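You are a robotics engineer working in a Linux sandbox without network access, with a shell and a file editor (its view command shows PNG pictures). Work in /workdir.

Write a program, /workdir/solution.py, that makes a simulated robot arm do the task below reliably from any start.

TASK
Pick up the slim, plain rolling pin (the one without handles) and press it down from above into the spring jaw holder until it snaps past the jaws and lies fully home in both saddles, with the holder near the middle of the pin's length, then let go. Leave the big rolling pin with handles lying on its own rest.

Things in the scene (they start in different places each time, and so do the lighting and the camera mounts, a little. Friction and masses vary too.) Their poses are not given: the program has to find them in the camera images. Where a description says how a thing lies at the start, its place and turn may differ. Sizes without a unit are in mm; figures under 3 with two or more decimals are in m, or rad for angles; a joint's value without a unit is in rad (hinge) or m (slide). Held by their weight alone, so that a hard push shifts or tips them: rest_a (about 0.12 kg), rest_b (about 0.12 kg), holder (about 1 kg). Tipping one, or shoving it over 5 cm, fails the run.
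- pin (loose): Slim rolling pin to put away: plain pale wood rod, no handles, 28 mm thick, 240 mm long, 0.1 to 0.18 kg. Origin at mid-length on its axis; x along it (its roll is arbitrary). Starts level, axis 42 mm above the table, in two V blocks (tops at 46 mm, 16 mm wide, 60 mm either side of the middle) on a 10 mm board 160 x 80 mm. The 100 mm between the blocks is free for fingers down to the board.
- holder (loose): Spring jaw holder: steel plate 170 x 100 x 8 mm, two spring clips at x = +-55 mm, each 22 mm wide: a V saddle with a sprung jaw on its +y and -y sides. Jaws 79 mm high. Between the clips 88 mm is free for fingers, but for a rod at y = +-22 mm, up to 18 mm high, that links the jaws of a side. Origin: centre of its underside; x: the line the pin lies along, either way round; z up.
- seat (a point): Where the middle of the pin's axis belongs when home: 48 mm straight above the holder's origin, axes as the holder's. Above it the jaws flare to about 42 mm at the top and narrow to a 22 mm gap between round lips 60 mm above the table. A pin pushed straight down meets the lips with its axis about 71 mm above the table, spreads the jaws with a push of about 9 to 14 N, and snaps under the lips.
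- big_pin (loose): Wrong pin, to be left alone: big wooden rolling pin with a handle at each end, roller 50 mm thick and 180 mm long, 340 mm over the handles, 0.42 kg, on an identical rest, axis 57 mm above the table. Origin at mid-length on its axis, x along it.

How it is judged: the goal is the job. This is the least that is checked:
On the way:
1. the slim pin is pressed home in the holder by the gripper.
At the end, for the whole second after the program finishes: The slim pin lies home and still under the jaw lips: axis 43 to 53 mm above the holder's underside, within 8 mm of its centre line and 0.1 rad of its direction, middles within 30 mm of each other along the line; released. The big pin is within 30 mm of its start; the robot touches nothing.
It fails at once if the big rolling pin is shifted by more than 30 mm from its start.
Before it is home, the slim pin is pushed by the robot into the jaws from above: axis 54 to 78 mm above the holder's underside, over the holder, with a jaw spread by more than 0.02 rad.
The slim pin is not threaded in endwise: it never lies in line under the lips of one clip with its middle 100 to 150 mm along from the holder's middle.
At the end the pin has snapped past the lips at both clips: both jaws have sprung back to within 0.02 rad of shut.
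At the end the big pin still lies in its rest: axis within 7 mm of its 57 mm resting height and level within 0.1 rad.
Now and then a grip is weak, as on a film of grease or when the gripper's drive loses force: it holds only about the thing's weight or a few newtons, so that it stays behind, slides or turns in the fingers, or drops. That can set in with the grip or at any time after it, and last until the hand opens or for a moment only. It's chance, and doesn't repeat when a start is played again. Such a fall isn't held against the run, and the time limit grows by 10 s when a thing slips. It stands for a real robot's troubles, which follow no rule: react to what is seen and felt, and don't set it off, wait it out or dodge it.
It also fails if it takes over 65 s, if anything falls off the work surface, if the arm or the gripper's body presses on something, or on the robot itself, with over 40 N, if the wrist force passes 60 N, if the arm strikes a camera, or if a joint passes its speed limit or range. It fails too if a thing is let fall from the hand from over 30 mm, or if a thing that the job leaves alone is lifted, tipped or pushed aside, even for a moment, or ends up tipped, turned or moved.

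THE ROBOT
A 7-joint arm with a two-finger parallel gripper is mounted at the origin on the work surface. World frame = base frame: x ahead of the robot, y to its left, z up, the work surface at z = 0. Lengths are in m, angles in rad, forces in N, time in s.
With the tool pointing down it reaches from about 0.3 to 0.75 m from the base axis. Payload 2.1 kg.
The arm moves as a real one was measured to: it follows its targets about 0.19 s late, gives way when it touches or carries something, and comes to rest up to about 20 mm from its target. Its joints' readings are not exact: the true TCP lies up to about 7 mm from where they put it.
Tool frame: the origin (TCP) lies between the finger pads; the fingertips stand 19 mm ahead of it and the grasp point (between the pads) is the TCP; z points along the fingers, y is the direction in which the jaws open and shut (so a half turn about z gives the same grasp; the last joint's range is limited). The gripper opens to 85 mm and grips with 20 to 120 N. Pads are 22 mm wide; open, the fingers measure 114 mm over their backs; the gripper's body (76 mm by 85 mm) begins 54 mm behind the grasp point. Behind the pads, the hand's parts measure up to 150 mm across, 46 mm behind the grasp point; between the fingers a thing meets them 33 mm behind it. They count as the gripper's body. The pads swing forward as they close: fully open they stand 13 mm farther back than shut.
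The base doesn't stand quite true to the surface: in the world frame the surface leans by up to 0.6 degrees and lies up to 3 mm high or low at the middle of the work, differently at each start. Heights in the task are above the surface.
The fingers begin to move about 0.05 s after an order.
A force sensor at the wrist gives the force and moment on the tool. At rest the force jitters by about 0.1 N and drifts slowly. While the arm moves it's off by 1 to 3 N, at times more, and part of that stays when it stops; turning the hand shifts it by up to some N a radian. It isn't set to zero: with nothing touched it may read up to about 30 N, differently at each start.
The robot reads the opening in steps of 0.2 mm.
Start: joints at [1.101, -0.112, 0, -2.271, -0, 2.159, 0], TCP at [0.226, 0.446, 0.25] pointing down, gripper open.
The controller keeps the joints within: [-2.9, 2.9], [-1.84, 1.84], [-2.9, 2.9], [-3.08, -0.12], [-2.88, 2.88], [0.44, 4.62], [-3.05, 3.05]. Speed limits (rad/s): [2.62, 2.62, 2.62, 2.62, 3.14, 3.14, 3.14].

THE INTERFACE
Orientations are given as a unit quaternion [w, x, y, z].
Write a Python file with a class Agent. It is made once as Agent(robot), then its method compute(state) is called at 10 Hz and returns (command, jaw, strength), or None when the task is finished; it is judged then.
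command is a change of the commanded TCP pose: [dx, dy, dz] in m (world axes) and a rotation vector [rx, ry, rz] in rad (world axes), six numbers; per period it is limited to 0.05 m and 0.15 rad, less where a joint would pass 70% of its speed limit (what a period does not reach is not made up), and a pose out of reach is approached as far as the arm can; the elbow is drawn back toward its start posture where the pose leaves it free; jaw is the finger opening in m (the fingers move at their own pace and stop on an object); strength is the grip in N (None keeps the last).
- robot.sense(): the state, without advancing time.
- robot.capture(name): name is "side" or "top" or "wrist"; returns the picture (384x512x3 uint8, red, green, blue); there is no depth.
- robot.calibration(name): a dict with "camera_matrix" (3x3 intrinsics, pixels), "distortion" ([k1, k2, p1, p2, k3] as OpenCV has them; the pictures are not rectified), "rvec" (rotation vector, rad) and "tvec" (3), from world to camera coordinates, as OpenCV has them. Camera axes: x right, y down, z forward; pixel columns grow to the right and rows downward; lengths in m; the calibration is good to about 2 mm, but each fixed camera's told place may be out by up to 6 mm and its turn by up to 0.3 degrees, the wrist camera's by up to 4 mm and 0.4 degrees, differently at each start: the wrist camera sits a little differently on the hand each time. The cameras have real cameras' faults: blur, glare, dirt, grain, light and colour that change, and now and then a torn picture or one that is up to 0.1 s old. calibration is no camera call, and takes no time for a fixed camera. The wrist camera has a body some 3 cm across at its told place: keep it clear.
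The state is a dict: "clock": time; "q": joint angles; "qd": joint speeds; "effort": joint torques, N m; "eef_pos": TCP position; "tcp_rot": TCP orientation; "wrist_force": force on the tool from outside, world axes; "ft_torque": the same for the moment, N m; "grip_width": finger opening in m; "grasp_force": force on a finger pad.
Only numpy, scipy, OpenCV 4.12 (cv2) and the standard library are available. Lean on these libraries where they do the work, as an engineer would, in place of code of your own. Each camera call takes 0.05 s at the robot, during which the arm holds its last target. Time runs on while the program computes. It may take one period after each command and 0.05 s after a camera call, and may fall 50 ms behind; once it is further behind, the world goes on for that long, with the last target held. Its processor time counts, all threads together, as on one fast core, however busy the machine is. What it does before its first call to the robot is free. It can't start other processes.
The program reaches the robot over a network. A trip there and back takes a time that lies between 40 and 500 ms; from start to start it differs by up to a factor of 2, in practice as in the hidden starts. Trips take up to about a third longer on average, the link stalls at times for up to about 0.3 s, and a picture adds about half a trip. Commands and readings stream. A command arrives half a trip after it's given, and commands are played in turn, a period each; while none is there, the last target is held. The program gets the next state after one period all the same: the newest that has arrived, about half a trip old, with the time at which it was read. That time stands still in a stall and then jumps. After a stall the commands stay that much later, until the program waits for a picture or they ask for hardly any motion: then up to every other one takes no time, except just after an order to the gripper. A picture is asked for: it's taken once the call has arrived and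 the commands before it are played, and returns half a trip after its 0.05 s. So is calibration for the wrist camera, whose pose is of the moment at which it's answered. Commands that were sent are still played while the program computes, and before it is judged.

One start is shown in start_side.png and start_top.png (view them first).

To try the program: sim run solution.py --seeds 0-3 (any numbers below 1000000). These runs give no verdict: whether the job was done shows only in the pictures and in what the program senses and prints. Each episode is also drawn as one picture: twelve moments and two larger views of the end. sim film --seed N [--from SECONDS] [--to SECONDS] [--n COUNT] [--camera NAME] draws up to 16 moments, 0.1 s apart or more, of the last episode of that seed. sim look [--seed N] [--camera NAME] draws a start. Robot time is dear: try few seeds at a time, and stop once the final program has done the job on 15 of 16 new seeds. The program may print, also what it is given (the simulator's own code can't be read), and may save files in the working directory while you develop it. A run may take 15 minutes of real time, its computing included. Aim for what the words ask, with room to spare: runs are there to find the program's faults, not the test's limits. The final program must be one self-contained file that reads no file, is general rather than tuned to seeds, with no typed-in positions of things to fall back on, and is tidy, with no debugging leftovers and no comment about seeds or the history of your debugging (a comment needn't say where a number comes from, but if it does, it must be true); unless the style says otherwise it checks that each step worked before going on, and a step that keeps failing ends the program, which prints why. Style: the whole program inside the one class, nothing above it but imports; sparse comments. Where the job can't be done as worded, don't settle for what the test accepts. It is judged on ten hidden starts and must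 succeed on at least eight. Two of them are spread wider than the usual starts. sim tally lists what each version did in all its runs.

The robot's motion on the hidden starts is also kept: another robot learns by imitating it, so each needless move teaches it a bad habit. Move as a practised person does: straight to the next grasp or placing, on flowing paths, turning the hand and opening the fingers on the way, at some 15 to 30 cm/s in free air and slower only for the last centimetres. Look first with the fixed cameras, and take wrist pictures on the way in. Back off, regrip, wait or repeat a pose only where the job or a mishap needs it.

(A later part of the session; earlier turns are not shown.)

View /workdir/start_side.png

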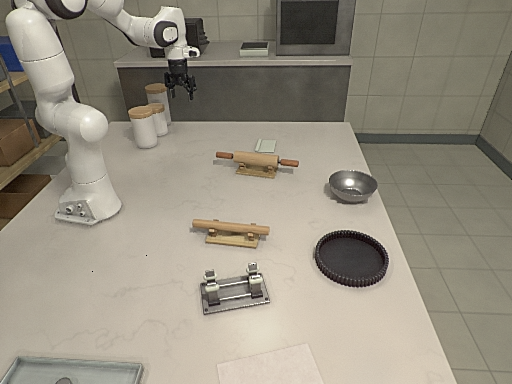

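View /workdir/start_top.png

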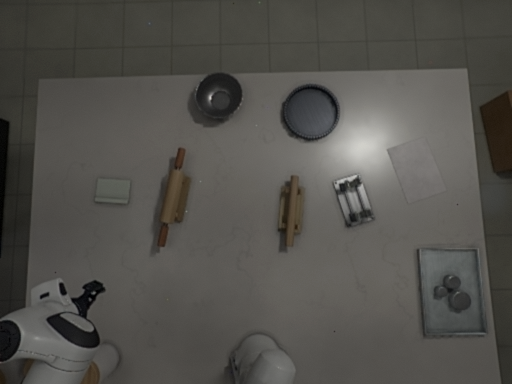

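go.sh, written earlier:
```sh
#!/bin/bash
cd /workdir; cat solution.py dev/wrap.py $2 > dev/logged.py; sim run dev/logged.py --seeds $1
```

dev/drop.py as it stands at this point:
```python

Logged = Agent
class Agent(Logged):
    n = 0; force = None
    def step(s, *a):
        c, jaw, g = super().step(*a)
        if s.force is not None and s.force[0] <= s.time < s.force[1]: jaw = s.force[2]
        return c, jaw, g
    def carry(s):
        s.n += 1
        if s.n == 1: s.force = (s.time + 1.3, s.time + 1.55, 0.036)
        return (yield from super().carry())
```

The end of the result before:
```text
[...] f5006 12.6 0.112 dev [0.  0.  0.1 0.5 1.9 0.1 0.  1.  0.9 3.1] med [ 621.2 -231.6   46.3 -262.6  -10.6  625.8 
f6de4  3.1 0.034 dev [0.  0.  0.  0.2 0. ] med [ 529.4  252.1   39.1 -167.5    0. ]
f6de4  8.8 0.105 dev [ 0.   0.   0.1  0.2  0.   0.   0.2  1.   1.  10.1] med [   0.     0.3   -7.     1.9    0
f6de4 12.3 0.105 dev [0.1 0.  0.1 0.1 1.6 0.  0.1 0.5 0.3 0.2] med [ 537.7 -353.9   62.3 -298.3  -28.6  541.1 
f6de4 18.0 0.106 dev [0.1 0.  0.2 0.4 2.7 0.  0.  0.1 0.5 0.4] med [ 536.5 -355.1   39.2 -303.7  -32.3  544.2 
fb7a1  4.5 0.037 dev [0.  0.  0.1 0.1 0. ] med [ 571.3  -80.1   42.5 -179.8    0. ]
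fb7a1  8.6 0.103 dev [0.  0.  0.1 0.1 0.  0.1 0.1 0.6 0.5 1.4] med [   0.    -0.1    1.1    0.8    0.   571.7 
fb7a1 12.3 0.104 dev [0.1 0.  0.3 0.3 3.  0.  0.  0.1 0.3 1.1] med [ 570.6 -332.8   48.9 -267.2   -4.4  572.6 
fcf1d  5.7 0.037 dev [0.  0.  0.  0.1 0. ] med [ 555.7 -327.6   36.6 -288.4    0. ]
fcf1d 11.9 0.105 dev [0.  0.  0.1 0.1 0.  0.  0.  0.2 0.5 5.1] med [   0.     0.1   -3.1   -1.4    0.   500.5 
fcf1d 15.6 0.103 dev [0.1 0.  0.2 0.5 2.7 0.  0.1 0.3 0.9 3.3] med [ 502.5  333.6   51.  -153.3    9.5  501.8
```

```bash
cd /workdir/dev && ./go.sh 19 dev/slide.py; ./go.sh 20 dev/drop.py
```

```text
seed 19: ran (18.29 s, 0.83 s of it while the program computed)
  peaks (forces smoothed over 0.04 s; joint_speed as a share of its limit): {'wrist_N': 16.8, 'joint_speed': 0.22}
  printed:
       search pin [ 0.6247  0.2513  0.042  -0.3455  0.    ] 0.78
       search holder [ 0.6164  0.015   0.008  -0.2399  0.    ] 0.86
    key 3335c
    0.57 look_at_pin
       fit <lambd   [ 0.0017 -0.0027  0.0013  0.      0.    ] d [ 0.0017 -0.0027  0.0013  0.      0.    ] 0.85
       fit pin_ou   [ 0.6292  0.241   0.0404 -0.3795  0.    ] d [ 0.0045 -0.0103 -0.0016 -0.034   0.    ] 0.93
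    3.84 grasp
    5.52 carry
       fit pin_ou   [ 0.      0.0002 -0.0055 -0.0005  0.    ] d [ 0.      0.0002  0.0015 -0.0005  0.    ] 0.95
       fit holder   [ 0.6181  0.0026 -0.0057 -0.2978 -0.0072] d [-0.0005 -0.0072 -0.0049 -0.0408 -0.0072] 0.66
    8.60 press
    10.00 let_go
    10.40 look_at_pin
       fit pin_ou   [ 0.6168  0.0023  0.0698 -0.2953 -0.0271] d [-0.0013 -0.0004  0.0131  0.0025 -0.0199] 0.99
       fit holder   [ 0.6183  0.0022 -0.0043 -0.2951 -0.0166] d [ 0.0001 -0.0005 -0.0035  0.0027 -0.0166] 0.66
    Trying again: the pin did not go home
    11.66 grasp
    13.55 press
    15.05 let_go
    15.45 look_at_pin
       fit pin_ou   [ 0.6133  0.002   0.0458 -0.2993 -0.0192] d [-0.005  -0.0002 -0.0099 -0.0043 -0.0026] 0.79
       fit holder   [ 0.6183  0.0007 -0.0045 -0.299  -0.0156] d [ 0.     -0.0015 -0.0038 -0.0039 -0.0156] 0.69
    The pin is home: x, y, z in the holder (mm): [-4. -0. 50.]
    16.71 
    trip 0.137
seed 19 drawn, picture: /workdir/pics/film_41_19.png
1 run
seed 20: ran (17.55 s, 0.62 s of it while the program computed)
  peaks (forces smoothed over 0.04 s; joint_speed as a share of its limit): {'wrist_N': 15.71, 'joint_speed': 0.19}
  printed:
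       search pin [0.489  0.2941 0.042  0.2402 0.    ] 0.74
       search holder [ 0.5404 -0.3183  0.008   0.0277  0.    ] 0.80
    key 7d2d4
    0.59 look_at_pin
       fit <lambd   [ 0.0003 -0.0003  0.0036  0.      0.    ] d [ 0.0003 -0.0003  0.0036  0.      0.    ] 0.72
       fit pin_ou   [0.4959 0.297  0.0369 0.2169 0.    ] d [ 0.0069  0.0029 -0.0051 -0.0233  0.    ] 0.68
    3.12 grasp
    4.78 carry
    5.38 look_at_pin
       fit pin_ou   [ 0.4936  0.2961  0.0359  0.2142 -0.0406] d [-0.0024 -0.001  -0.0036 -0.0027 -0.0406] 0.75
    Trying again: the pin slipped from the hand
    6.13 grasp
    8.03 carry
       fit pin_ou   [ 0.     -0.0006 -0.0004 -0.0051  0.    ] d [ 0.     -0.0006  0.0066 -0.0051  0.    ] 0.95
       fit holder   [ 0.5407 -0.3216 -0.0008 -0.0107 -0.0098] d [-0.0032 -0.0047  0.0017 -0.0268 -0.0098] 0.80
    12.90 press
    14.30 let_go
    14.70 look_at_pin
       fit pin_ou   [ 0.5386 -0.3217  0.0481 -0.0034 -0.0131] d [-0.002  -0.0001 -0.0102  0.0073 -0.0032] 0.81
       fit holder   [ 0.5418 -0.3227  0.0015 -0.0023 -0.0025] d [ 0.0011 -0.0011  0.0041  0.0084 -0.0025] 0.74
    The pin is home: x, y, z in the holder (mm): [-3.  1. 47.]
    16.00 
    trip 0.150
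seed 20 drawn, picture: /workdir/pics/film_42_20.png
1 run
```

```bash
cd /workdir/dev && python3 show.py log 7d2d4 4.2 8.6
```

View /workdir/pics/film_42_20.png

```text
4.28 grasp  [496.3 296.4  46.2] ref [495.9 297.   46.5] e [-0.4  0.7  0.1 -0.1  4.  -0.5] F [ 2.4 -0.6 -0.2] ld 0.0 w 62.0 g 0 cpu 0.002
4.37 grasp  [497.1 296.8  45.4] ref [495.9 297.   46.5] e [-1.1  0.3  0.7  0.3  4.2 -0.6] F [ 2.2 -0.1  0.4] ld 0.0 w 62.0 g 0 cpu 0.000
4.47 grasp  [497.6 297.2  45.8] ref [495.9 297.   46.5] e [-1.6 -0.2  0.7 -0.5  5.  -0.7] F [ 2.1 -0.2  0.5] ld 0.0 w 61.4 g 0 cpu 0.000
4.58 grasp  [497.6 297.7  45.9] ref [495.9 297.   46.5] e [-1.7 -0.7  0.6 -1.7  4.7 -0.9] F [ 2.2 -0.2  0.3] ld 0.0 w 47.6 g 0 cpu 0.002
4.67 grasp  [497.4 298.   45.8] ref [495.9 297.   46.5] e [-1.4 -0.9  0.7 -3.   3.7 -0.6] F [ 2.2 -0.4  0.3] ld 0.0 w 32.6 g 0 cpu 0.000
4.78 carry  [497.1 298.   46.2] ref [495.9 297.   47.4] e [-1.2 -1.   0.3 -3.8  2.1 -0.5] F [ 2.3 -0.3 -0.7] ld 1.4 w 26.1 g 59 cpu 0.002
4.88 carry  [496.9 297.9  46. ] ref [495.9 297.   52.5] e [-0.9 -0.9  0.4 -4.5  0.5 -0. ] F [ 2.6 -0.3  0.6] ld 1.4 w 26.1 g 59 cpu 0.001
4.97 carry  [496.9 297.9  46. ] ref [495.9 297.   63.5] e [-0.9 -0.8  0.6 -5.1  0.1 -0.4] F [ 2.6 -0.1 -0.6] ld 1.4 w 26.5 g 46 cpu 0.002
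5.08 carry  [496.7 297.8  46.4] ref [495.9 297.   79.7] e [-0.8 -0.8  0.5 -4.7 -0.6 -1. ] F [ 2.1 -0.5 -1.2] ld 1.4 w 27.5 g 11 cpu 0.001
5.17 carry  [497.2 298.   50.7] ref [495.9 296.9  99. ] e [-1.3 -0.9  0.1 -4.3  0.9 -1. ] F [ 2.2 -0.1 -1.9] ld 1.4 w 27.5 g 10 cpu 0.000
5.28 carry  [497.8 298.   60.8] ref [496.  296.  118.6] e [-1.9 -1.   0.  -3.1  2.3 -0.8] F [ 2.2 -0.6 -1.9] ld 1.4 w 27.5 g 7 cpu 0.001
5.38 look_a [498.2 298.   77.5] ref [496.  295.6 130.8] e [-2.3 -1.   0.  -2.6  3.8 -0.8] F [ 2.1 -1.  -1.1] ld 0.0 w 16.0 g 0 cpu 0.006
5.47 look_a [497.3 297.6  98.4] ref [496.  295.6 142.4] e [-1.4 -0.8  0.  -2.2  2.6 -0.7] F [ 1.2 -0.1  0.5] ld 0.0 w 0.8 g 0 cpu 0.000
5.57 look_a [495.9 296.1 118.2] ref [496.  296.2 151.2] e [ 0.1 -0.1 -0.  -1.3  0.7 -0.6] F [2.  0.2 0.7] ld 0.0 w 0.0 g 0 cpu 0.000
5.67 look_a [494.4 293.5 138.6] ref [496.  296.7 155.8] e [ 1.6  1.8  0.  -2.1 -0.6  0.1] F [ 1.4 -0.8  1.6] ld 0.0 w 14.6 g 0 cpu 0.000
5.77 look_a [493.5 292.8 149.7] ref [495.9 297.  157. ] e [ 2.6  2.9 -0.1 -4.7 -0.2  0.5] F [ 1.9 -0.4  1.6] ld 0.0 w 28.3 g 0 cpu 0.000
5.88 grasp  [491.8 293.2 156.3] ref [495.8 297.  156.5] e [ 4.   1.3 -3.  -1.2 -3.  -1. ] F [ 1.8 -0.6  0.7] ld 0.0 w 44.5 g 0 cpu 0.113
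6.33 grasp  [493.  296.2 160.6] ref [495.3 296.8 153.5] e [ 2.9  0.8 -3.9 -1.3 -2.8 -1. ] F [ 2.  -0.5  0.3] ld 0.0 w 62.0 g 0 cpu 0.000
6.43 grasp  [493.1 296.  160.4] ref [494.4 296.4 146.8] e [ 2.7  1.  -3.8 -1.  -3.1 -0.7] F [ 2.  -0.3  0.3] ld 0.0 w 61.4 g 0 cpu 0.001
6.53 grasp  [493.1 295.8 159.8] ref [493.6 296.1 136.1] e [ 3.   1.3 -2.  -0.5 -0.3 -0.5] F [ 2.2 -0.4  0.4] ld 0.0 w 47.6 g 0 cpu 0.002
6.63 grasp  [492.9 295.2 157. ] ref [493.3 296.  122. ] e [ 2.8  1.7 -0.8  4.5 -4.9  0.2] F [ 2.2 -0.2  0.8] ld 0.0 w 36.1 g 0 cpu 0.000
6.73 grasp  [493.7 295.4 150. ] ref [493.3 296.  105.9] e [ 1.2  1.2  0.2  5.8 -5.   0.9] F [2.2 0.1 0.6] ld 0.0 w 36.5 g 0 cpu 0.001
6.83 grasp  [493.5 295.3 139.6] ref [493.3 296.   89.1] e [ 0.4  1.   0.2  6.3 -5.2  1.1] F [1.8 0.1 0.7] ld 0.0 w 49.1 g 0 cpu 0.000
6.93 grasp  [492.3 295.3 123.7] ref [493.3 296.   73.4] e [ 1.1  0.8  0.   4.8 -3.7 -0.3] F [ 1.3 -0.7  0.4] ld 0.0 w 61.8 g 0 cpu 0.000
7.03 grasp  [491.7 295.5 107.5] ref [493.3 296.   60.2] e [ 1.6  0.5 -0.   3.5 -2.3 -1.7] F [ 1.3 -0.5  1.2] ld 0.0 w 62.0 g 0 cpu 0.000
7.13 grasp  [492.  295.8  90.8] ref [493.3 296.   50.7] e [ 1.3  0.2 -0.   2.7 -1.7 -2.2] F [ 2.1 -0.8  0.5] ld 0.0 w 62.0 g 0 cpu 0.000
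7.23 grasp  [492.8 295.9  74.6] ref [493.3 296.   45.1] e [ 0.4  0.1 -0.   1.5 -0.2 -1.9] F [ 2.6  0.4 -0.2] ld 0.0 w 62.0 g 0 cpu 0.001
7.33 grasp  [493.1 295.9  60.3] ref [493.3 296.   43. ] e [ 0.2  0.2 -0.   0.4  1.1 -1.5] F [ 1.9  0.2 -1. ] ld 0.0 w 62.0 g 0 cpu 0.000
7.43 grasp  [493.1 295.6  49.3] ref [493.3 296.   42.9] e [ 0.2  0.4  0.  -0.4  2.2 -0.9] F [ 2.5 -0.2 -0. ] ld 0.0 w 62.0 g 0 cpu 0.000
7.53 grasp  [493.  295.4  42.6] ref [493.3 296.   42.9] e [ 0.2  0.6  0.1 -0.4  3.2 -1. ] F [ 2.  -0.5 -0.5] ld 0.0 w 62.0 g 0 cpu 0.000
7.63 grasp  [493.  295.2  40. ] ref [493.3 296.   42.9] e [ 0.3  0.8  0.7  0.   3.  -1.1] F [ 2.3 -0.5 -0.6] ld 0.0 w 62.0 g 0 cpu 0.000
7.73 grasp  [493.5 295.5  40.2] ref [493.3 296.   42.9] e [-0.2  0.5  2.6 -0.4  3.7 -1. ] F [ 1.9 -0.1  0.1] ld 0.0 w 61.4 g 0 cpu 0.000
7.83 grasp  [494.5 296.2  41. ] ref [493.3 296.   42.9] e [-1.2 -0.2  1.8 -1.6  5.7 -1.2] F [2.1 0.3 0.3] ld 0.0 w 47.6 g 0 cpu 0.000
7.93 grasp  [495.1 296.6  41.6] ref [493.3 296.   42.9] e [-1.9 -0.6  1.3 -2.1  6.5 -1.1] F [ 2.1 -0.3  0.1] ld 0.0 w 32.6 g 0 cpu 0.002
8.03 carry  [495.3 296.8  42.2] ref [493.3 296.   43.7] e [-2.  -0.8  0.7 -1.2  4.9 -1.2] F [ 2.3 -0.1 -1. ] ld 1.4 w 26.3 g 59 cpu 0.003
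8.12 carry  [494.9 296.6  42. ] ref [493.3 296.   48.8] e [-1.6 -0.6  0.8 -0.2  3.  -1.2] F [ 2.4  0.3 -0.3] ld 1.4 w 26.3 g 59 cpu 0.000
8.23 carry  [494.8 296.5  42. ] ref [493.3 296.   59.7] e [-1.5 -0.5  1.   0.   2.7 -1.1] F [2.5 0.2 0. ] ld 1.4 w 26.3 g 59 cpu 0.002
8.33 carry  [494.7 296.6  42.6] ref [493.3 296.   76. ] e [-1.5 -0.5  0.6  0.1  2.4 -1.2] F [ 1.9 -0.2 -1.7] ld 1.4 w 26.3 g 59 cpu 0.001
8.43 carry  [494.9 296.8  46.5] ref [493.3 295.9  95.5] e [-1.6 -0.8  0.1 -0.3  2.3 -1.1] F [ 1.9 -0.2 -2.3] ld 1.4 w 26.3 g 59 cpu 0.000
8.53 carry  [495.3 297.3  56.2] ref [493.4 295.1 115.5] e [-2.  -1.3  0.  -1.4  2.1 -0.8] F [ 1.7 -0.4 -3.1] ld 1.4 w 26.3 g 59 cpu 0.002
```

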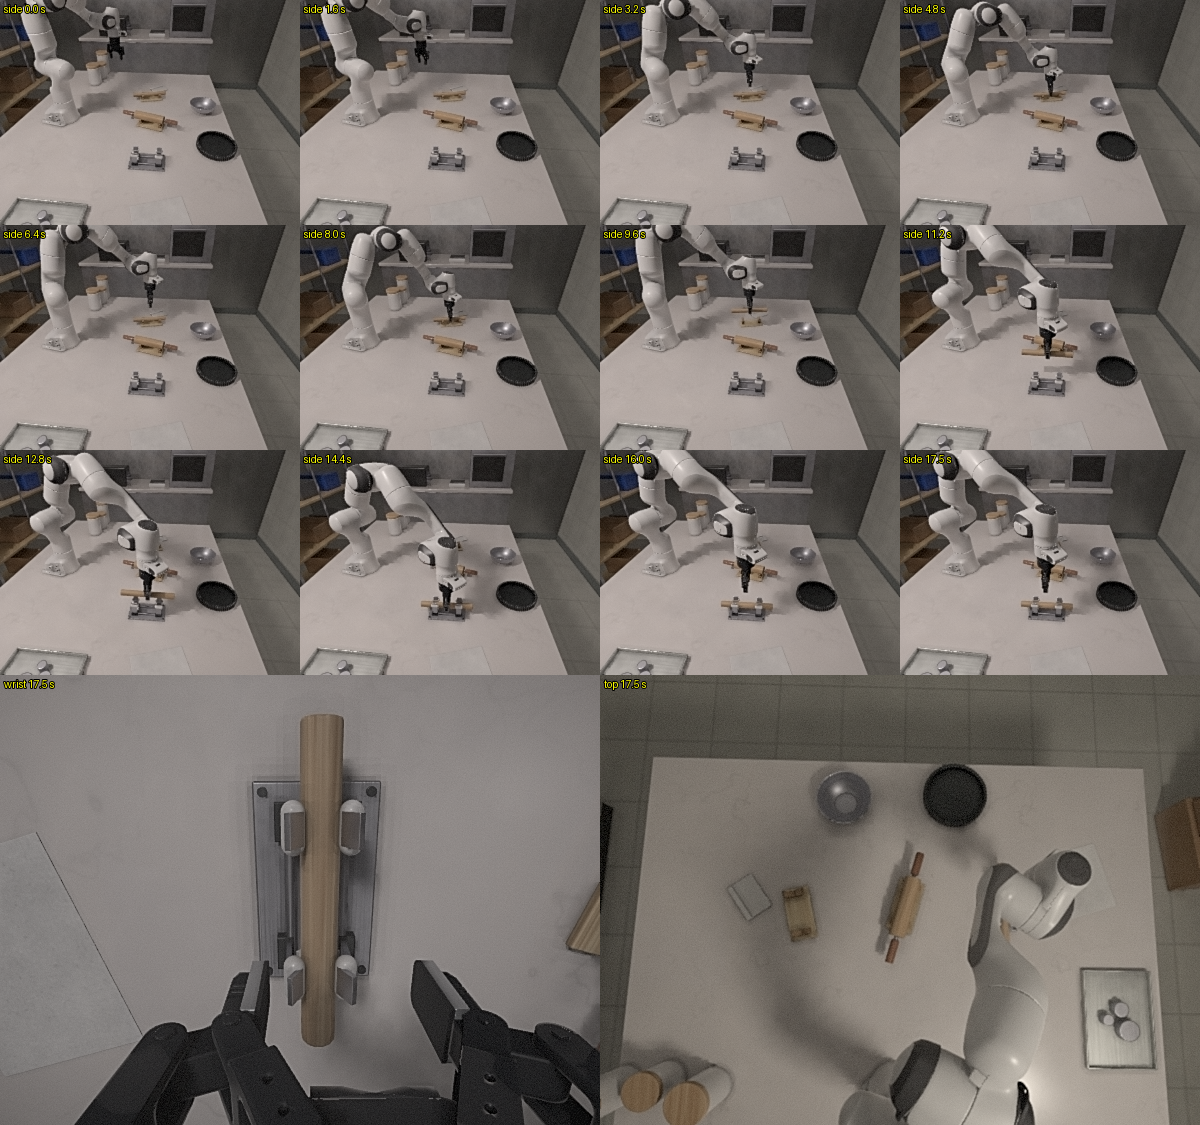

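```bash
cd /workdir/dev && ./go.sh 21 dev/drop.py; sed 's/s.time + 1.3, s.time + 1.55/s.time + 2.1, s.time + 2.35/' drop.py > drop2.py; ./go.sh 22 dev/drop2.py
```

```text
seed 21: ran (23.01 s, 1.02 s of it while the program computed)
  peaks (forces smoothed over 0.04 s; joint_speed as a share of its limit): {'wrist_N': 8.6, 'joint_speed': 0.26}
  printed:
       search pin [ 0.6138 -0.2912  0.042  -0.6616  0.    ] 0.70
       search holder [ 0.5342  0.3573  0.008  -0.2454  0.    ] 0.78
    key 86c3b
    0.38 look_at_pin
       fit <lambd   [-0.0008 -0.0005  0.0023  0.      0.    ] d [-0.0008 -0.0005  0.0023  0.      0.    ] 0.75
       fit pin_ou   [ 0.6153 -0.2994  0.0411 -0.702   0.    ] d [ 0.0015 -0.0082 -0.0009 -0.0404  0.    ] 0.64
    5.38 grasp
    6.86 carry
    8.36 after_slip
       search pin [ 0.6413 -0.1472  0.014  -0.6191  0.    ] 0.61
       search pin [ 0.6359 -0.1501  0.03   -0.6032  0.    ] 0.59
       search pin [ 0.6336 -0.1514  0.048  -0.6586  0.    ] 0.49
       search pin [ 0.61   -0.3197  0.07   -1.1522  0.    ] 0.46
       search pin [ 0.6352 -0.1558  0.09   -0.626   0.    ] 0.42
    10.19 look_at_pin
       fit pin_ou   [ 0.641  -0.1426  0.0049 -0.6367 -0.073 ] d [-0.0003  0.0046 -0.0091 -0.0176 -0.073 ] 1.00
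    Trying again: the pin slipped from the hand
    11.68 grasp
    14.18 carry
       fit pin_ou   [-0.0007 -0.0005 -0.0069 -0.0104  0.    ] d [ 0.     -0.0005  0.0097 -0.0104  0.    ] 0.90
       fit holder   [ 0.539   0.3514 -0.0048 -0.2607 -0.0005] d [ 0.0041 -0.0017 -0.0044  0.0049 -0.0005] 0.74
    18.40 press
    20.00 let_go
    20.30 look_at_pin
       fit pin_ou   [ 0.5387  0.3517  0.0465 -0.2551 -0.0216] d [-0.0003  0.0003 -0.0109  0.0056 -0.0211] 0.81
       fit holder   [ 0.5403  0.3514 -0.0035 -0.2531 -0.0095] d [ 0.0013  0.     -0.0031  0.0076 -0.0095] 0.77
    The pin is home: x, y, z in the holder (mm): [-1. -0. 50.]
    21.48 
    trip 0.088
seed 21 drawn, picture: /workdir/pics/film_43_21.png
1 run
seed 22: ran (26.82 s, 0.98 s of it while the program computed)
  peaks (forces smoothed over 0.04 s; joint_speed as a share of its limit): {'wrist_N': 20.29, 'joint_speed': 0.29}
  printed:
       search pin [ 0.5719 -0.3703  0.042   0.4293  0.    ] 0.86
       search holder [0.5556 0.2927 0.008  0.0664 0.    ] 0.80
    key a331a
    0.54 look_at_pin
       fit <lambd   [0.0022 0.0001 0.0002 0.     0.    ] d [0.0022 0.0001 0.0002 0.     0.    ] 0.72
       fit pin_ou   [ 0.5739 -0.3802  0.0391  0.4113  0.    ] d [ 0.002  -0.0099 -0.0029 -0.018   0.    ] 0.84
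    6.14 grasp
    7.85 carry
    10.25 after_slip
       search pin [ 0.5819 -0.2456  0.014   0.0999  0.    ] 0.60
       search pin [ 0.5816 -0.2582  0.03    0.0904  0.    ] 0.62
       search pin [ 0.5791 -0.2666  0.048   0.0411  0.    ] 0.45
       search pin [ 0.5822 -0.2992  0.07    0.0918  0.    ] 0.41
       search pin [ 0.5776 -0.3209  0.09    0.1194  0.    ] 0.46
    12.26 look_at_pin
       fit pin_ou   [ 0.5864 -0.2792  0.0128  0.0721  0.0198] d [ 0.0048 -0.021  -0.0172 -0.0184  0.0198] 0.99
    Trying again: the pin slipped from the hand
    14.84 grasp
    17.44 carry
       fit pin_ou   [ 0.      0.0007 -0.012   0.0044  0.    ] d [ 0.      0.0007 -0.0042  0.0044  0.    ] 0.91
       fit holder   [ 0.564   0.2982 -0.0122  0.0764  0.003 ] d [ 0.0074  0.0105 -0.0107  0.019   0.003 ] 0.90
    22.00 press
    23.70 let_go
    24.10 look_at_pin
       fit pin_ou   [0.5639 0.2962 0.0454 0.0749 0.0213] d [-0.0001 -0.0021 -0.0078 -0.0015  0.0183] 0.82
       fit holder   [ 0.5647  0.2964 -0.0086  0.0728 -0.0149] d [ 0.0007 -0.0018 -0.0072 -0.0036 -0.0149] 0.84
    The pin is home: x, y, z in the holder (mm): [-0. -0. 54.]
    25.33 
    trip 0.128
seed 22 drawn, picture: /workdir/pics/film_44_22.png
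1 run
```

View /workdir/pics/film_44_22.png

View /workdir/pics/film_43_21.png

```bash
cd /workdir/dev && python3 show.py log a331a 15.5 17.8; python3 show.py log a331a 21.8 24.2; python3 show.py log 86c3b 12.5 14.5
```

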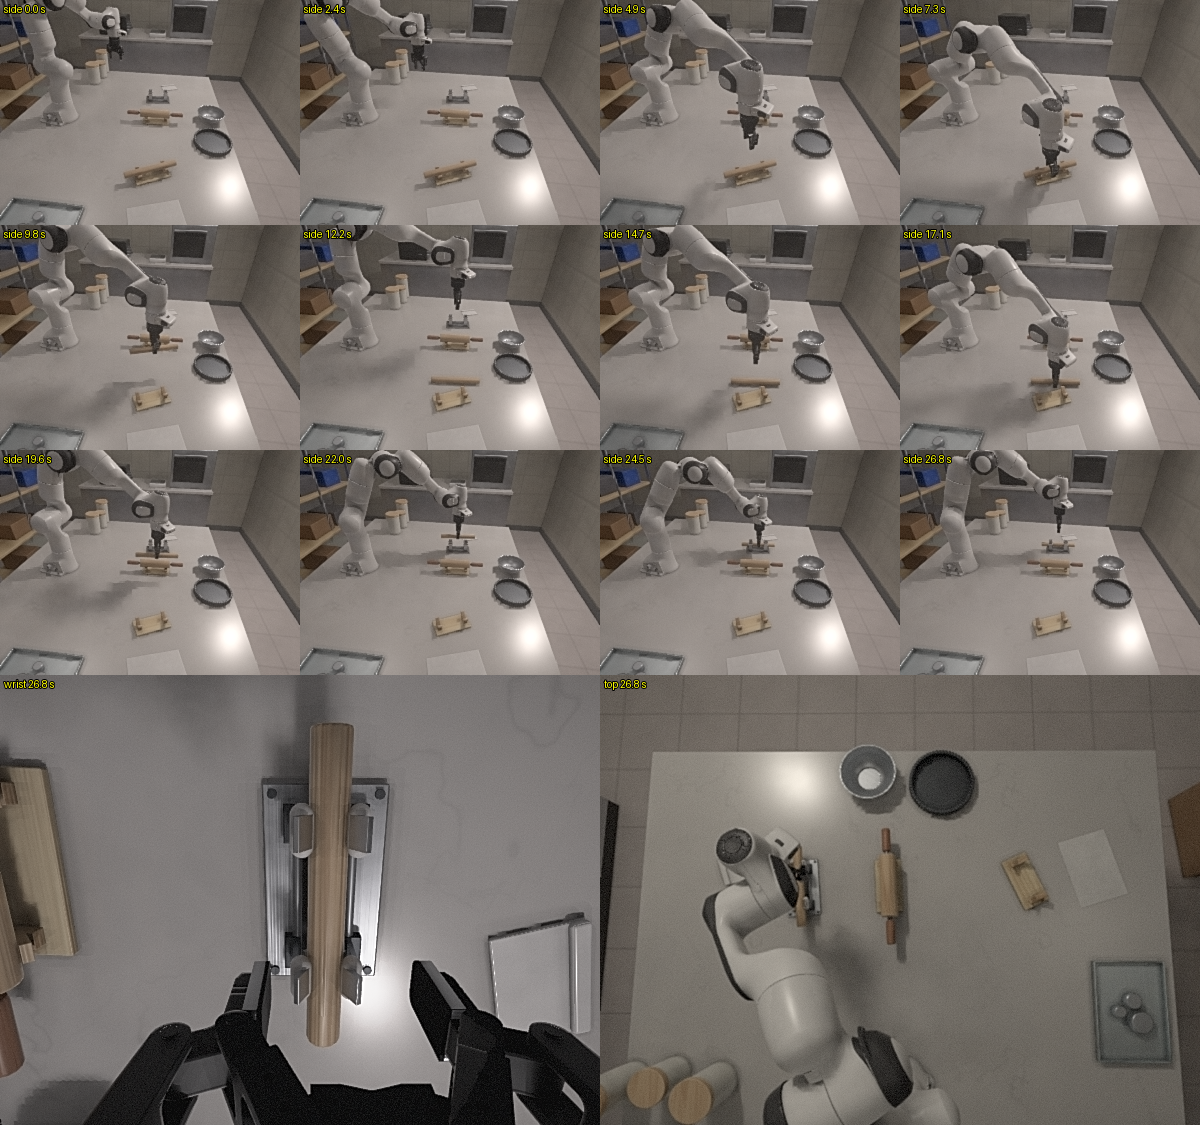

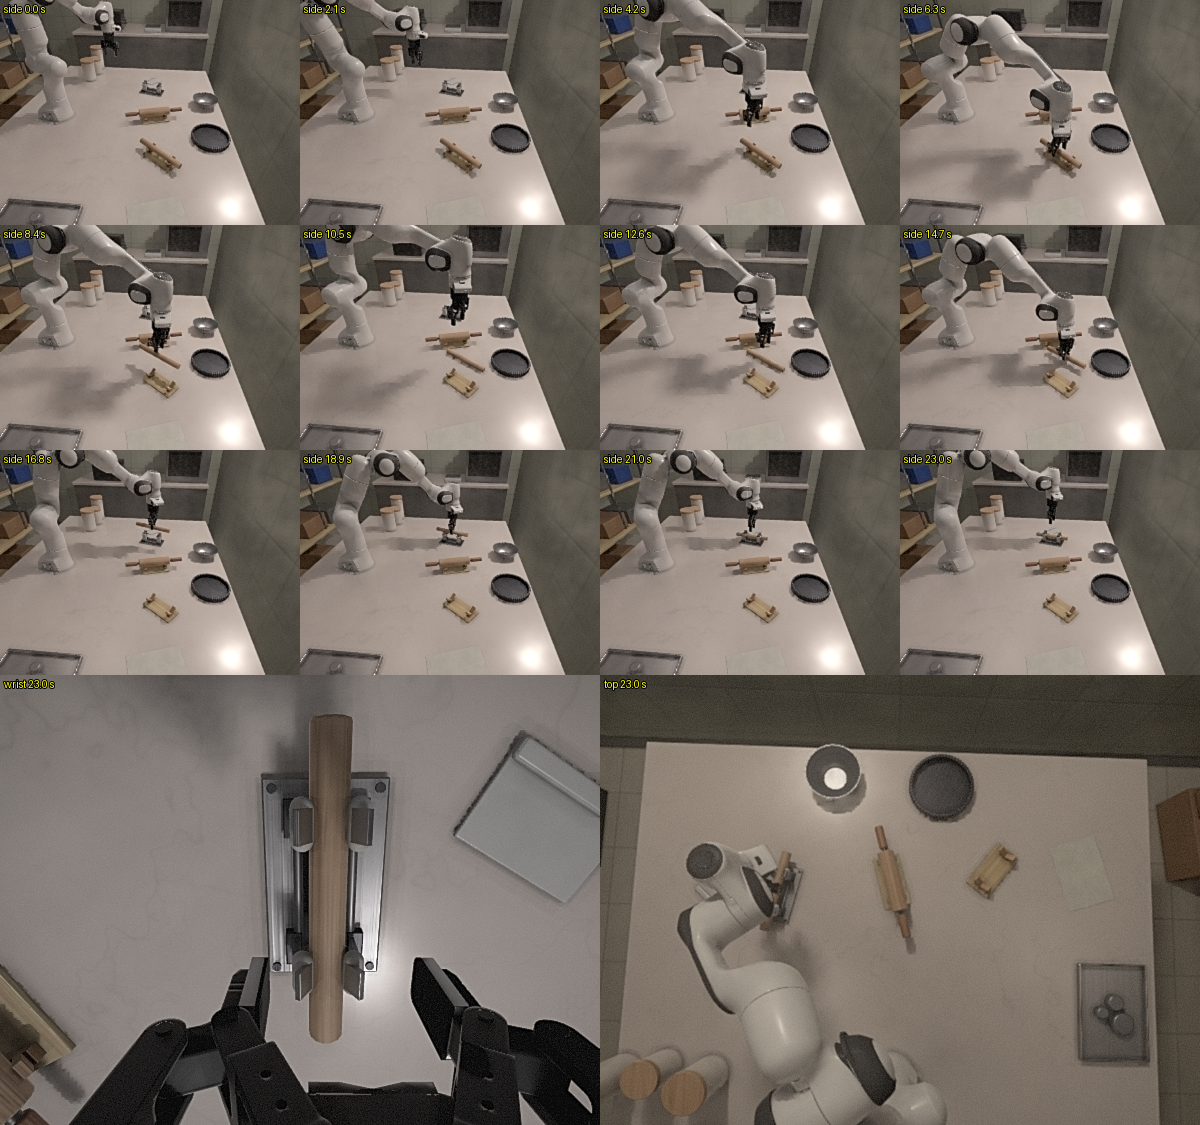

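```text
15.53 grasp  [ 584.7 -271.6  152. ] ref [ 586.6 -279.2  127.2] e [ 0.   0.1 -0.3 -0.8  3.4  3.7] F [-0.7  0.4  0.6] ld 0.0 w 46.0 g 0 cpu 0.003
15.64 grasp  [ 585.5 -276.   144.6] ref [ 586.6 -279.2  116.6] e [ 0.6 -1.2  0.6 -2.3  1.2  3.6] F [-0.9  0.3  0.6] ld 0.0 w 46.0 g 0 cpu 0.000
15.74 grasp  [ 584.5 -276.9  135.5] ref [ 586.6 -279.2  105. ] e [ 2.1 -2.2  0.2 -5.4 -6.   3.5] F [0.1 0.5 0.3] ld 0.0 w 46.0 g 0 cpu 0.001
15.84 grasp  [ 585.4 -277.6  126.1] ref [ 586.6 -279.2   92.8] e [ 1.1 -1.6 -0.  -4.7 -5.6  3.4] F [-0.3  0.8  0.5] ld 0.0 w 46.0 g 0 cpu 0.002
15.94 grasp  [ 586.6 -278.2  115.9] ref [ 586.6 -279.2   80.4] e [-0.1 -1.  -0.  -3.  -2.5  3.1] F [-0.3  0.4  0.7] ld 0.0 w 46.0 g 0 cpu 0.000
16.04 grasp  [ 587.  -278.3  104.3] ref [ 586.6 -279.2   68.3] e [-0.4 -0.9 -0.  -2.2 -0.3  2.9] F [-0.2  1.5  0.1] ld 0.0 w 46.0 g 0 cpu 0.003
16.14 grasp  [ 587.  -278.2   92. ] ref [ 586.6 -279.2   57.1] e [-0.4 -1.  -0.  -1.9  1.2  2.8] F [-1.1  0.7  0.4] ld 0.0 w 46.0 g 0 cpu 0.000
16.24 grasp  [ 586.9 -278.2   79.5] ref [ 586.6 -279.2   46.9] e [-0.3 -1.  -0.  -1.8  2.4  2.9] F [ 0.1 -0.1  0. ] ld 0.0 w 46.0 g 0 cpu 0.000
16.34 grasp  [ 586.8 -278.3   67.4] ref [ 586.6 -279.2   38.3] e [-0.2 -0.9 -0.  -1.5  3.2  3. ] F [-0.5  0.1 -0.1] ld 0.0 w 46.0 g 0 cpu 0.002
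16.44 grasp  [ 586.8 -278.4   56.1] ref [ 586.6 -279.2   31.3] e [-0.2 -0.8 -0.  -1.2  3.7  2.9] F [-1.2  0.5 -0.3] ld 0.0 w 46.0 g 0 cpu 0.000
16.54 grasp  [ 586.5 -278.4   45.9] ref [ 586.6 -279.2   26.2] e [ 0.  -0.7 -0.  -0.4  4.1  2.8] F [-0.1  1.   0. ] ld 0.0 w 46.0 g 0 cpu 0.000
16.64 grasp  [ 586.2 -278.4   37.3] ref [ 586.6 -279.2   22.9] e [ 0.3 -0.8 -0.   0.6  4.1  1.8] F [-0.5  0.8 -0.2] ld 0.0 w 46.0 g 0 cpu 0.000
16.74 grasp  [ 585.8 -278.4   30.5] ref [ 586.6 -279.2   21.2] e [ 0.7 -0.8 -0.   1.5  3.9  1. ] F [-0.5  1.2  0.3] ld 0.0 w 46.0 g 0 cpu 0.000
16.83 grasp  [ 585.9 -278.5   26.1] ref [ 586.6 -279.2   20.6] e [ 0.6 -0.7 -0.   2.1  3.7 -0. ] F [-0.5  1.2  0.1] ld 0.0 w 46.0 g 0 cpu 0.000
16.94 grasp  [ 586.2 -278.7   22.9] ref [ 586.6 -279.2   20.5] e [ 0.4 -0.5 -0.   1.8  2.3 -0.9] F [-0.5  0.8 -0.3] ld 0.0 w 46.0 g 0 cpu 0.001
17.04 grasp  [ 586.6 -278.8   21.5] ref [ 586.6 -279.2   20.5] e [ 0.  -0.4 -0.1  1.2  1.7 -1.4] F [-0.6  0.5  0. ] ld 0.0 w 46.0 g 0 cpu 0.002
17.14 grasp  [ 587.  -278.9   21.2] ref [ 586.6 -279.2   20.5] e [-0.4 -0.3 -0.5  0.7  2.1 -1.6] F [-0.5  0.6  0.1] ld 0.0 w 46.0 g 0 cpu 0.000
17.24 grasp  [ 587.2 -278.9   21.2] ref [ 586.6 -279.2   20.5] e [-0.6 -0.3 -0.7  0.   2.7 -1.6] F [-0.5  0.5  0.3] ld 0.0 w 43.5 g 0 cpu 0.002
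17.34 grasp  [ 587.2 -278.8   21.2] ref [ 586.6 -279.2   20.5] e [-0.7 -0.4 -0.7 -0.7  2.9 -1.8] F [-0.6  0.7  0.3] ld 0.0 w 29.1 g 0 cpu 0.001
17.44 carry  [ 587.7 -279.1   21.8] ref [ 586.6 -279.2   21.3] e [-1.1 -0.1 -1.2 -0.4  3.8 -2.1] F [-0.8  0.7 -1.5] ld 1.4 w 26.1 g 59 cpu 0.013
17.54 carry  [ 587.5 -279.1   21.4] ref [ 586.6 -279.2   26. ] e [-1.  -0.1 -0.9 -0.6  3.3 -2.6] F [-0.6  0.7  0.5] ld 1.4 w 26.1 g 59 cpu 0.002
17.64 carry  [ 587.5 -279.1   21.5] ref [ 586.6 -279.2   36.3] e [-1.  -0.1 -0.8 -0.3  3.2 -3.4] F [-0.2  0.8  0.7] ld 1.4 w 26.1 g 59 cpu 0.000
17.73 carry  [ 587.6 -279.3   21.6] ref [ 586.6 -279.2   52.2] e [-1.   0.1  0.   0.6  3.  -4.5] F [-0.3  0.8 -1.9] ld 1.4 w 26.1 g 59 cpu 0.000
21.80 carry  [556.8 286.2 123.9] ref [561.7 294.4 117.4] e [ 0.7  2.8  1.4  0.7 -5.   1.2] F [-0.   0.5 -0.9] ld 1.4 w 26.1 g 59 cpu 0.000
21.90 carry  [557.6 286.9 124. ] ref [563.6 297.  112.9] e [ 0.2  2.4  1.1 -0.8 -1.7  1.2] F [ 0.   0.3 -1. ] ld 1.4 w 26.1 g 59 cpu 0.000
22.00 press  [558.8 288.9 123. ] ref [564.1 297.6 108.4] e [-0.3  1.4  0.4 -1.6  2.3  0.4] F [-0.5  0.2 -1.1] ld 1.4 w 26.1 g 59 cpu 0.015
22.10 press  [560.5 291.7 119.9] ref [564.1 297.6 103. ] e [-0.4  0.7  0.1  0.1  2.4  0.6] F [-0.8  0.5 -0.8] ld 1.4 w 26.1 g 59 cpu 0.002
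22.20 press  [562.  294.2 114.9] ref [564.1 297.6  96.6] e [ 0.4  1.2  0.6  3.  -0.   2.6] F [-0.5  0.8 -1.4] ld 1.4 w 26.1 g 59 cpu 0.000
22.30 press  [562.9 295.5 108.9] ref [564.1 297.6  89.6] e [ 1.   1.9  0.2  4.4 -1.5  4.3] F [-0.4  1.  -1.1] ld 1.4 w 26.1 g 59 cpu 0.002
22.40 press  [563.3 296.1 102.4] ref [564.1 297.6  82.6] e [ 0.8  1.5 -0.   3.6 -1.4  4.2] F [ 0.2  0.9 -1.2] ld 1.4 w 26.1 g 59 cpu 0.001
22.50 press  [563.7 296.3  96. ] ref [564.1 297.6  75.9] e [ 0.4  1.2 -0.   2.6 -1.3  4.4] F [ 0.1  0.7 -1. ] ld 1.4 w 26.1 g 59 cpu 0.000
22.60 press  [564.  296.6  89.5] ref [564.1 297.6  70.2] e [ 0.  0. -0.  0. -0.  0.] F [-0.8  0.4 -1.1] ld -0.1 w 26.1 g 59 cpu 0.000
22.70 press  [564.4 296.6  82.8] ref [564.1 297.6  66.3] e [-0.  0. -0.  0. -0.  0.] F [ 0.1  0.7 -1.5] ld -1.6 w 26.1 g 59 cpu 0.002
22.80 press  [564.9 297.7  76.8] ref [564.1 297.6  64.4] e [-0. -0. -0. -0.  0.  0.] F [-0.8  2.1  2.5] ld -3.1 w 26.1 g 59 cpu 0.002
22.90 press  [565.  298.4  75.2] ref [564.1 297.6  64.1] e [-0.  -0.  -0.2 -0.   0.   0. ] F [-3.  -0.1  7.2] ld -3.1 w 26.1 g 60 cpu 0.001
23.00 press  [565.  298.3  75.1] ref [564.1 297.6  64.1] e [-0.  -0.  -0.7  0.   0.   0. ] F [-2.   0.   7.9] ld -4.6 w 26.1 g 60 cpu 0.001
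23.09 press  [565.1 298.1  74.9] ref [564.1 297.6  64.1] e [-0.  -0.  -2.8  0.   0.   0. ] F [-1.2  0.3  8.3] ld -6.1 w 26.1 g 60 cpu 0.002
23.20 press  [565.  297.8  74.4] ref [564.1 297.6  64.1] e [-0.  -0.  -9.6  0.   0.   0. ] F [-0.6  0.8  7.5] ld -7.6 w 26.1 g 60 cpu 0.002
23.29 press  [565.  297.5  74. ] ref [564.1 297.6  64.1] e [-0.   0.  -9.9  0.   0.   0. ] F [0.4 1.2 7.8] ld -9.1 w 26.1 g 60 cpu 0.000
23.40 press  [564.8 297.4  72.4] ref [564.1 297.6  64.1] e [-0.   0.  -8.3  0.   0.   0. ] F [0.2 1.2 7.4] ld -10.6 w 26.1 g 60 cpu 0.000
23.50 press  [564.2 297.3  68.5] ref [564.1 297.6  64.1] e [-0.   0.  -4.3  0.  -0.   0. ] F [0.  1.3 5.3] ld -12.1 w 26.1 g 60 cpu 0.000
23.60 press  [563.1 297.   61.3] ref [564.1 297.6  61.8] e [ 0.   0.   2.8  0.  -0.   0. ] F [0.8 2.2 1.1] ld -12.1 w 26.1 g 59 cpu 0.002
23.70 let_go [561.3 296.9  53.1] ref [562.7 297.2  57.5] e [ 0.  0. 11.  0. -0.  0.] F [-2.6  0.1  9.6] ld 0.0 w 26.1 g 60 cpu 0.015
23.80 let_go [561.4 297.   53.2] ref [561.3 296.9  53.1] e [ 0.   0.   8.9  0.  -0.   0. ] F [-1.6 -0.1 11.6] ld 0.0 w 26.1 g 61 cpu 0.001
23.90 let_go [561.3 296.9  53. ] ref [561.3 296.9  53.1] e [ 0.   0.   0.8  0.  -0.   0. ] F [-2.1 -0.3 15.2] ld 0.0 w 26.1 g 61 cpu 0.000
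24.00 let_go [561.7 297.2  53.5] ref [561.3 296.9  53.1] e [-0.  -0.   0.2  0.  -0.   0. ] F [-0.   0.2  0.1] ld 0.0 w 28.5 g 0 cpu 0.000
24.10 look_a [562.3 296.9  53.4] ref [561.3 296.9  54. ] e [-0.8  0.1  0.2  5.2 -5.4  2.4] F [-0.4  0.4  0.3] ld 0.0 w 43.1 g 0 cpu 0.011
24.20 look_a [562.6 296.6  53.7] ref [561.5 297.   59. ] e [-1.3  0.4 -0.6  5.6 -4.8  3.5] F [-0.4  0.4  0.5] ld 0.0 w 57.9 g 0 cpu 0.000
12.57 grasp  [ 638.7 -140.8  132.7] ref [ 640.6 -142.3  104.8] e [ 1.9 -1.6 -0.   0.2 -1.   0.5] F [ 0.1 -0.6  0.6] ld 0.0 w 46.0 g 0 cpu 0.001
12.68 grasp  [ 637.7 -140.7  124.8] ref [ 640.6 -142.3   92.6] e [ 2.9 -1.6 -0.   0.  -0.4  0.2] F [-0.7 -0.4  0.9] ld 0.0 w 46.0 g 0 cpu 0.001
12.78 grasp  [ 637.9 -140.6  114.3] ref [ 640.6 -142.3   80.3] e [ 2.7 -1.7 -0.  -0.2  0.4 -0.3] F [0.1 0.1 0.5] ld 0.0 w 46.0 g 0 cpu 0.003
12.88 grasp  [ 638.5 -140.5  101.8] ref [ 640.6 -142.3   68.3] e [ 2.1 -1.8 -0.  -0.6  1.  -1. ] F [ 0.  -1.4  0.5] ld 0.0 w 46.0 g 0 cpu 0.000
12.97 grasp  [ 638.9 -140.5   88.3] ref [ 640.6 -142.3   57.1] e [ 1.7 -1.8 -0.  -1.   1.1 -1.7] F [-0.2 -1.   0.4] ld 0.0 w 46.0 g 0 cpu 0.002
13.07 grasp  [ 639.1 -140.7   75.1] ref [ 640.6 -142.3   47.1] e [ 1.5 -1.6 -0.  -1.2  1.5 -2. ] F [ 0.5 -0.9  0. ] ld 0.0 w 46.0 g 0 cpu 0.000
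13.18 grasp  [ 639.1 -141.1   63.1] ref [ 640.6 -142.3   38.6] e [ 1.5 -1.2 -0.  -1.2  1.8 -2.1] F [-0.3 -0.5 -0.2] ld 0.0 w 46.0 g 0 cpu 0.000
13.28 grasp  [ 639.4 -141.7   52.5] ref [ 640.6 -142.3   31.8] e [ 1.2 -0.6 -0.  -1.   2.1 -1.7] F [-0.8 -1.3  0.4] ld 0.0 w 46.0 g 0 cpu 0.000
13.38 grasp  [ 640.1 -142.3   43.5] ref [ 640.6 -142.3   26.8] e [ 0.5  0.  -0.  -0.6  2.8 -1.5] F [ 0.2 -0.7 -0.2] ld 0.0 w 46.0 g 0 cpu 0.002
13.47 grasp  [ 640.8 -142.8   35.9] ref [ 640.6 -142.3   23.7] e [-0.2  0.5 -0.  -0.4  3.4 -1.3] F [-0.2 -1.1 -0.3] ld 0.0 w 46.0 g 0 cpu 0.000
13.57 grasp  [ 641.3 -143.    30. ] ref [ 640.6 -142.3   22.1] e [-0.7  0.7 -0.  -0.3  3.8 -1.7] F [ 0.4 -1.1  0.2] ld 0.0 w 46.0 g 0 cpu 0.000
13.68 grasp  [ 641.6 -143.    25.7] ref [ 640.6 -142.3   21.6] e [-1.   0.7 -0.1 -0.4  4.  -1.8] F [ 0.  -1.3 -0.2] ld 0.0 w 46.0 g 0 cpu 0.000
13.78 grasp  [ 641.5 -143.    23.2] ref [ 640.6 -142.3   21.6] e [-0.9  0.7 -0.1 -0.7  2.5 -1.9] F [ 0.4 -1.2 -0.3] ld 0.0 w 46.0 g 0 cpu 0.001
13.88 grasp  [ 641.1 -142.9   22.2] ref [ 640.6 -142.3   21.6] e [-0.5  0.6 -0.2 -1.   1.2 -1.9] F [ 0.  -1.2  0.1] ld 0.0 w 46.0 g 0 cpu 0.000
13.97 grasp  [ 641.1 -142.9   22.2] ref [ 640.6 -142.3   21.6] e [-0.5  0.6 -0.6 -1.   1.2 -1.8] F [ 0.2 -1.3  0.1] ld 0.0 w 46.0 g 0 cpu 0.002
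14.07 grasp  [ 641.  -143.    22.2] ref [ 640.6 -142.3   21.6] e [-0.4  0.7 -0.6 -0.8  1.1 -1.9] F [-5.2 -5.1  7.7] ld 0.0 w 37.6 g 4 cpu 0.002
14.18 carry  [ 639.7 -147.3   23.8] ref [ 640.6 -142.3   22.3] e [ 0.9  5.  -2.2  3.3 -2.   2.2] F [ 0.4 -1.4 -0.2] ld 1.4 w 26.1 g 59 cpu 0.014
14.28 carry  [ 639.8 -146.7   23.8] ref [ 640.6 -142.3   26.8] e [ 0.8  4.4 -2.2  3.3 -2.1  1.4] F [-0.  -0.8 -0.1] ld 1.4 w 26.1 g 59 cpu 0.000
14.38 carry  [ 640.  -145.6   23.8] ref [ 640.6 -142.3   36.9] e [ 0.6  3.2 -1.4  3.4 -2.  -0.5] F [ 0.1 -0.9 -0.6] ld 1.4 w 26.1 g 59 cpu 0.002
14.47 carry  [ 640.7 -144.6   24.6] ref [ 640.6 -142.3   52.6] e [-0.1  2.3  0.1  3.6 -0.8 -2. ] F [ 0.2 -0.4 -2.1] ld 1.4 w 26.1 g 59 cpu 0.000
```

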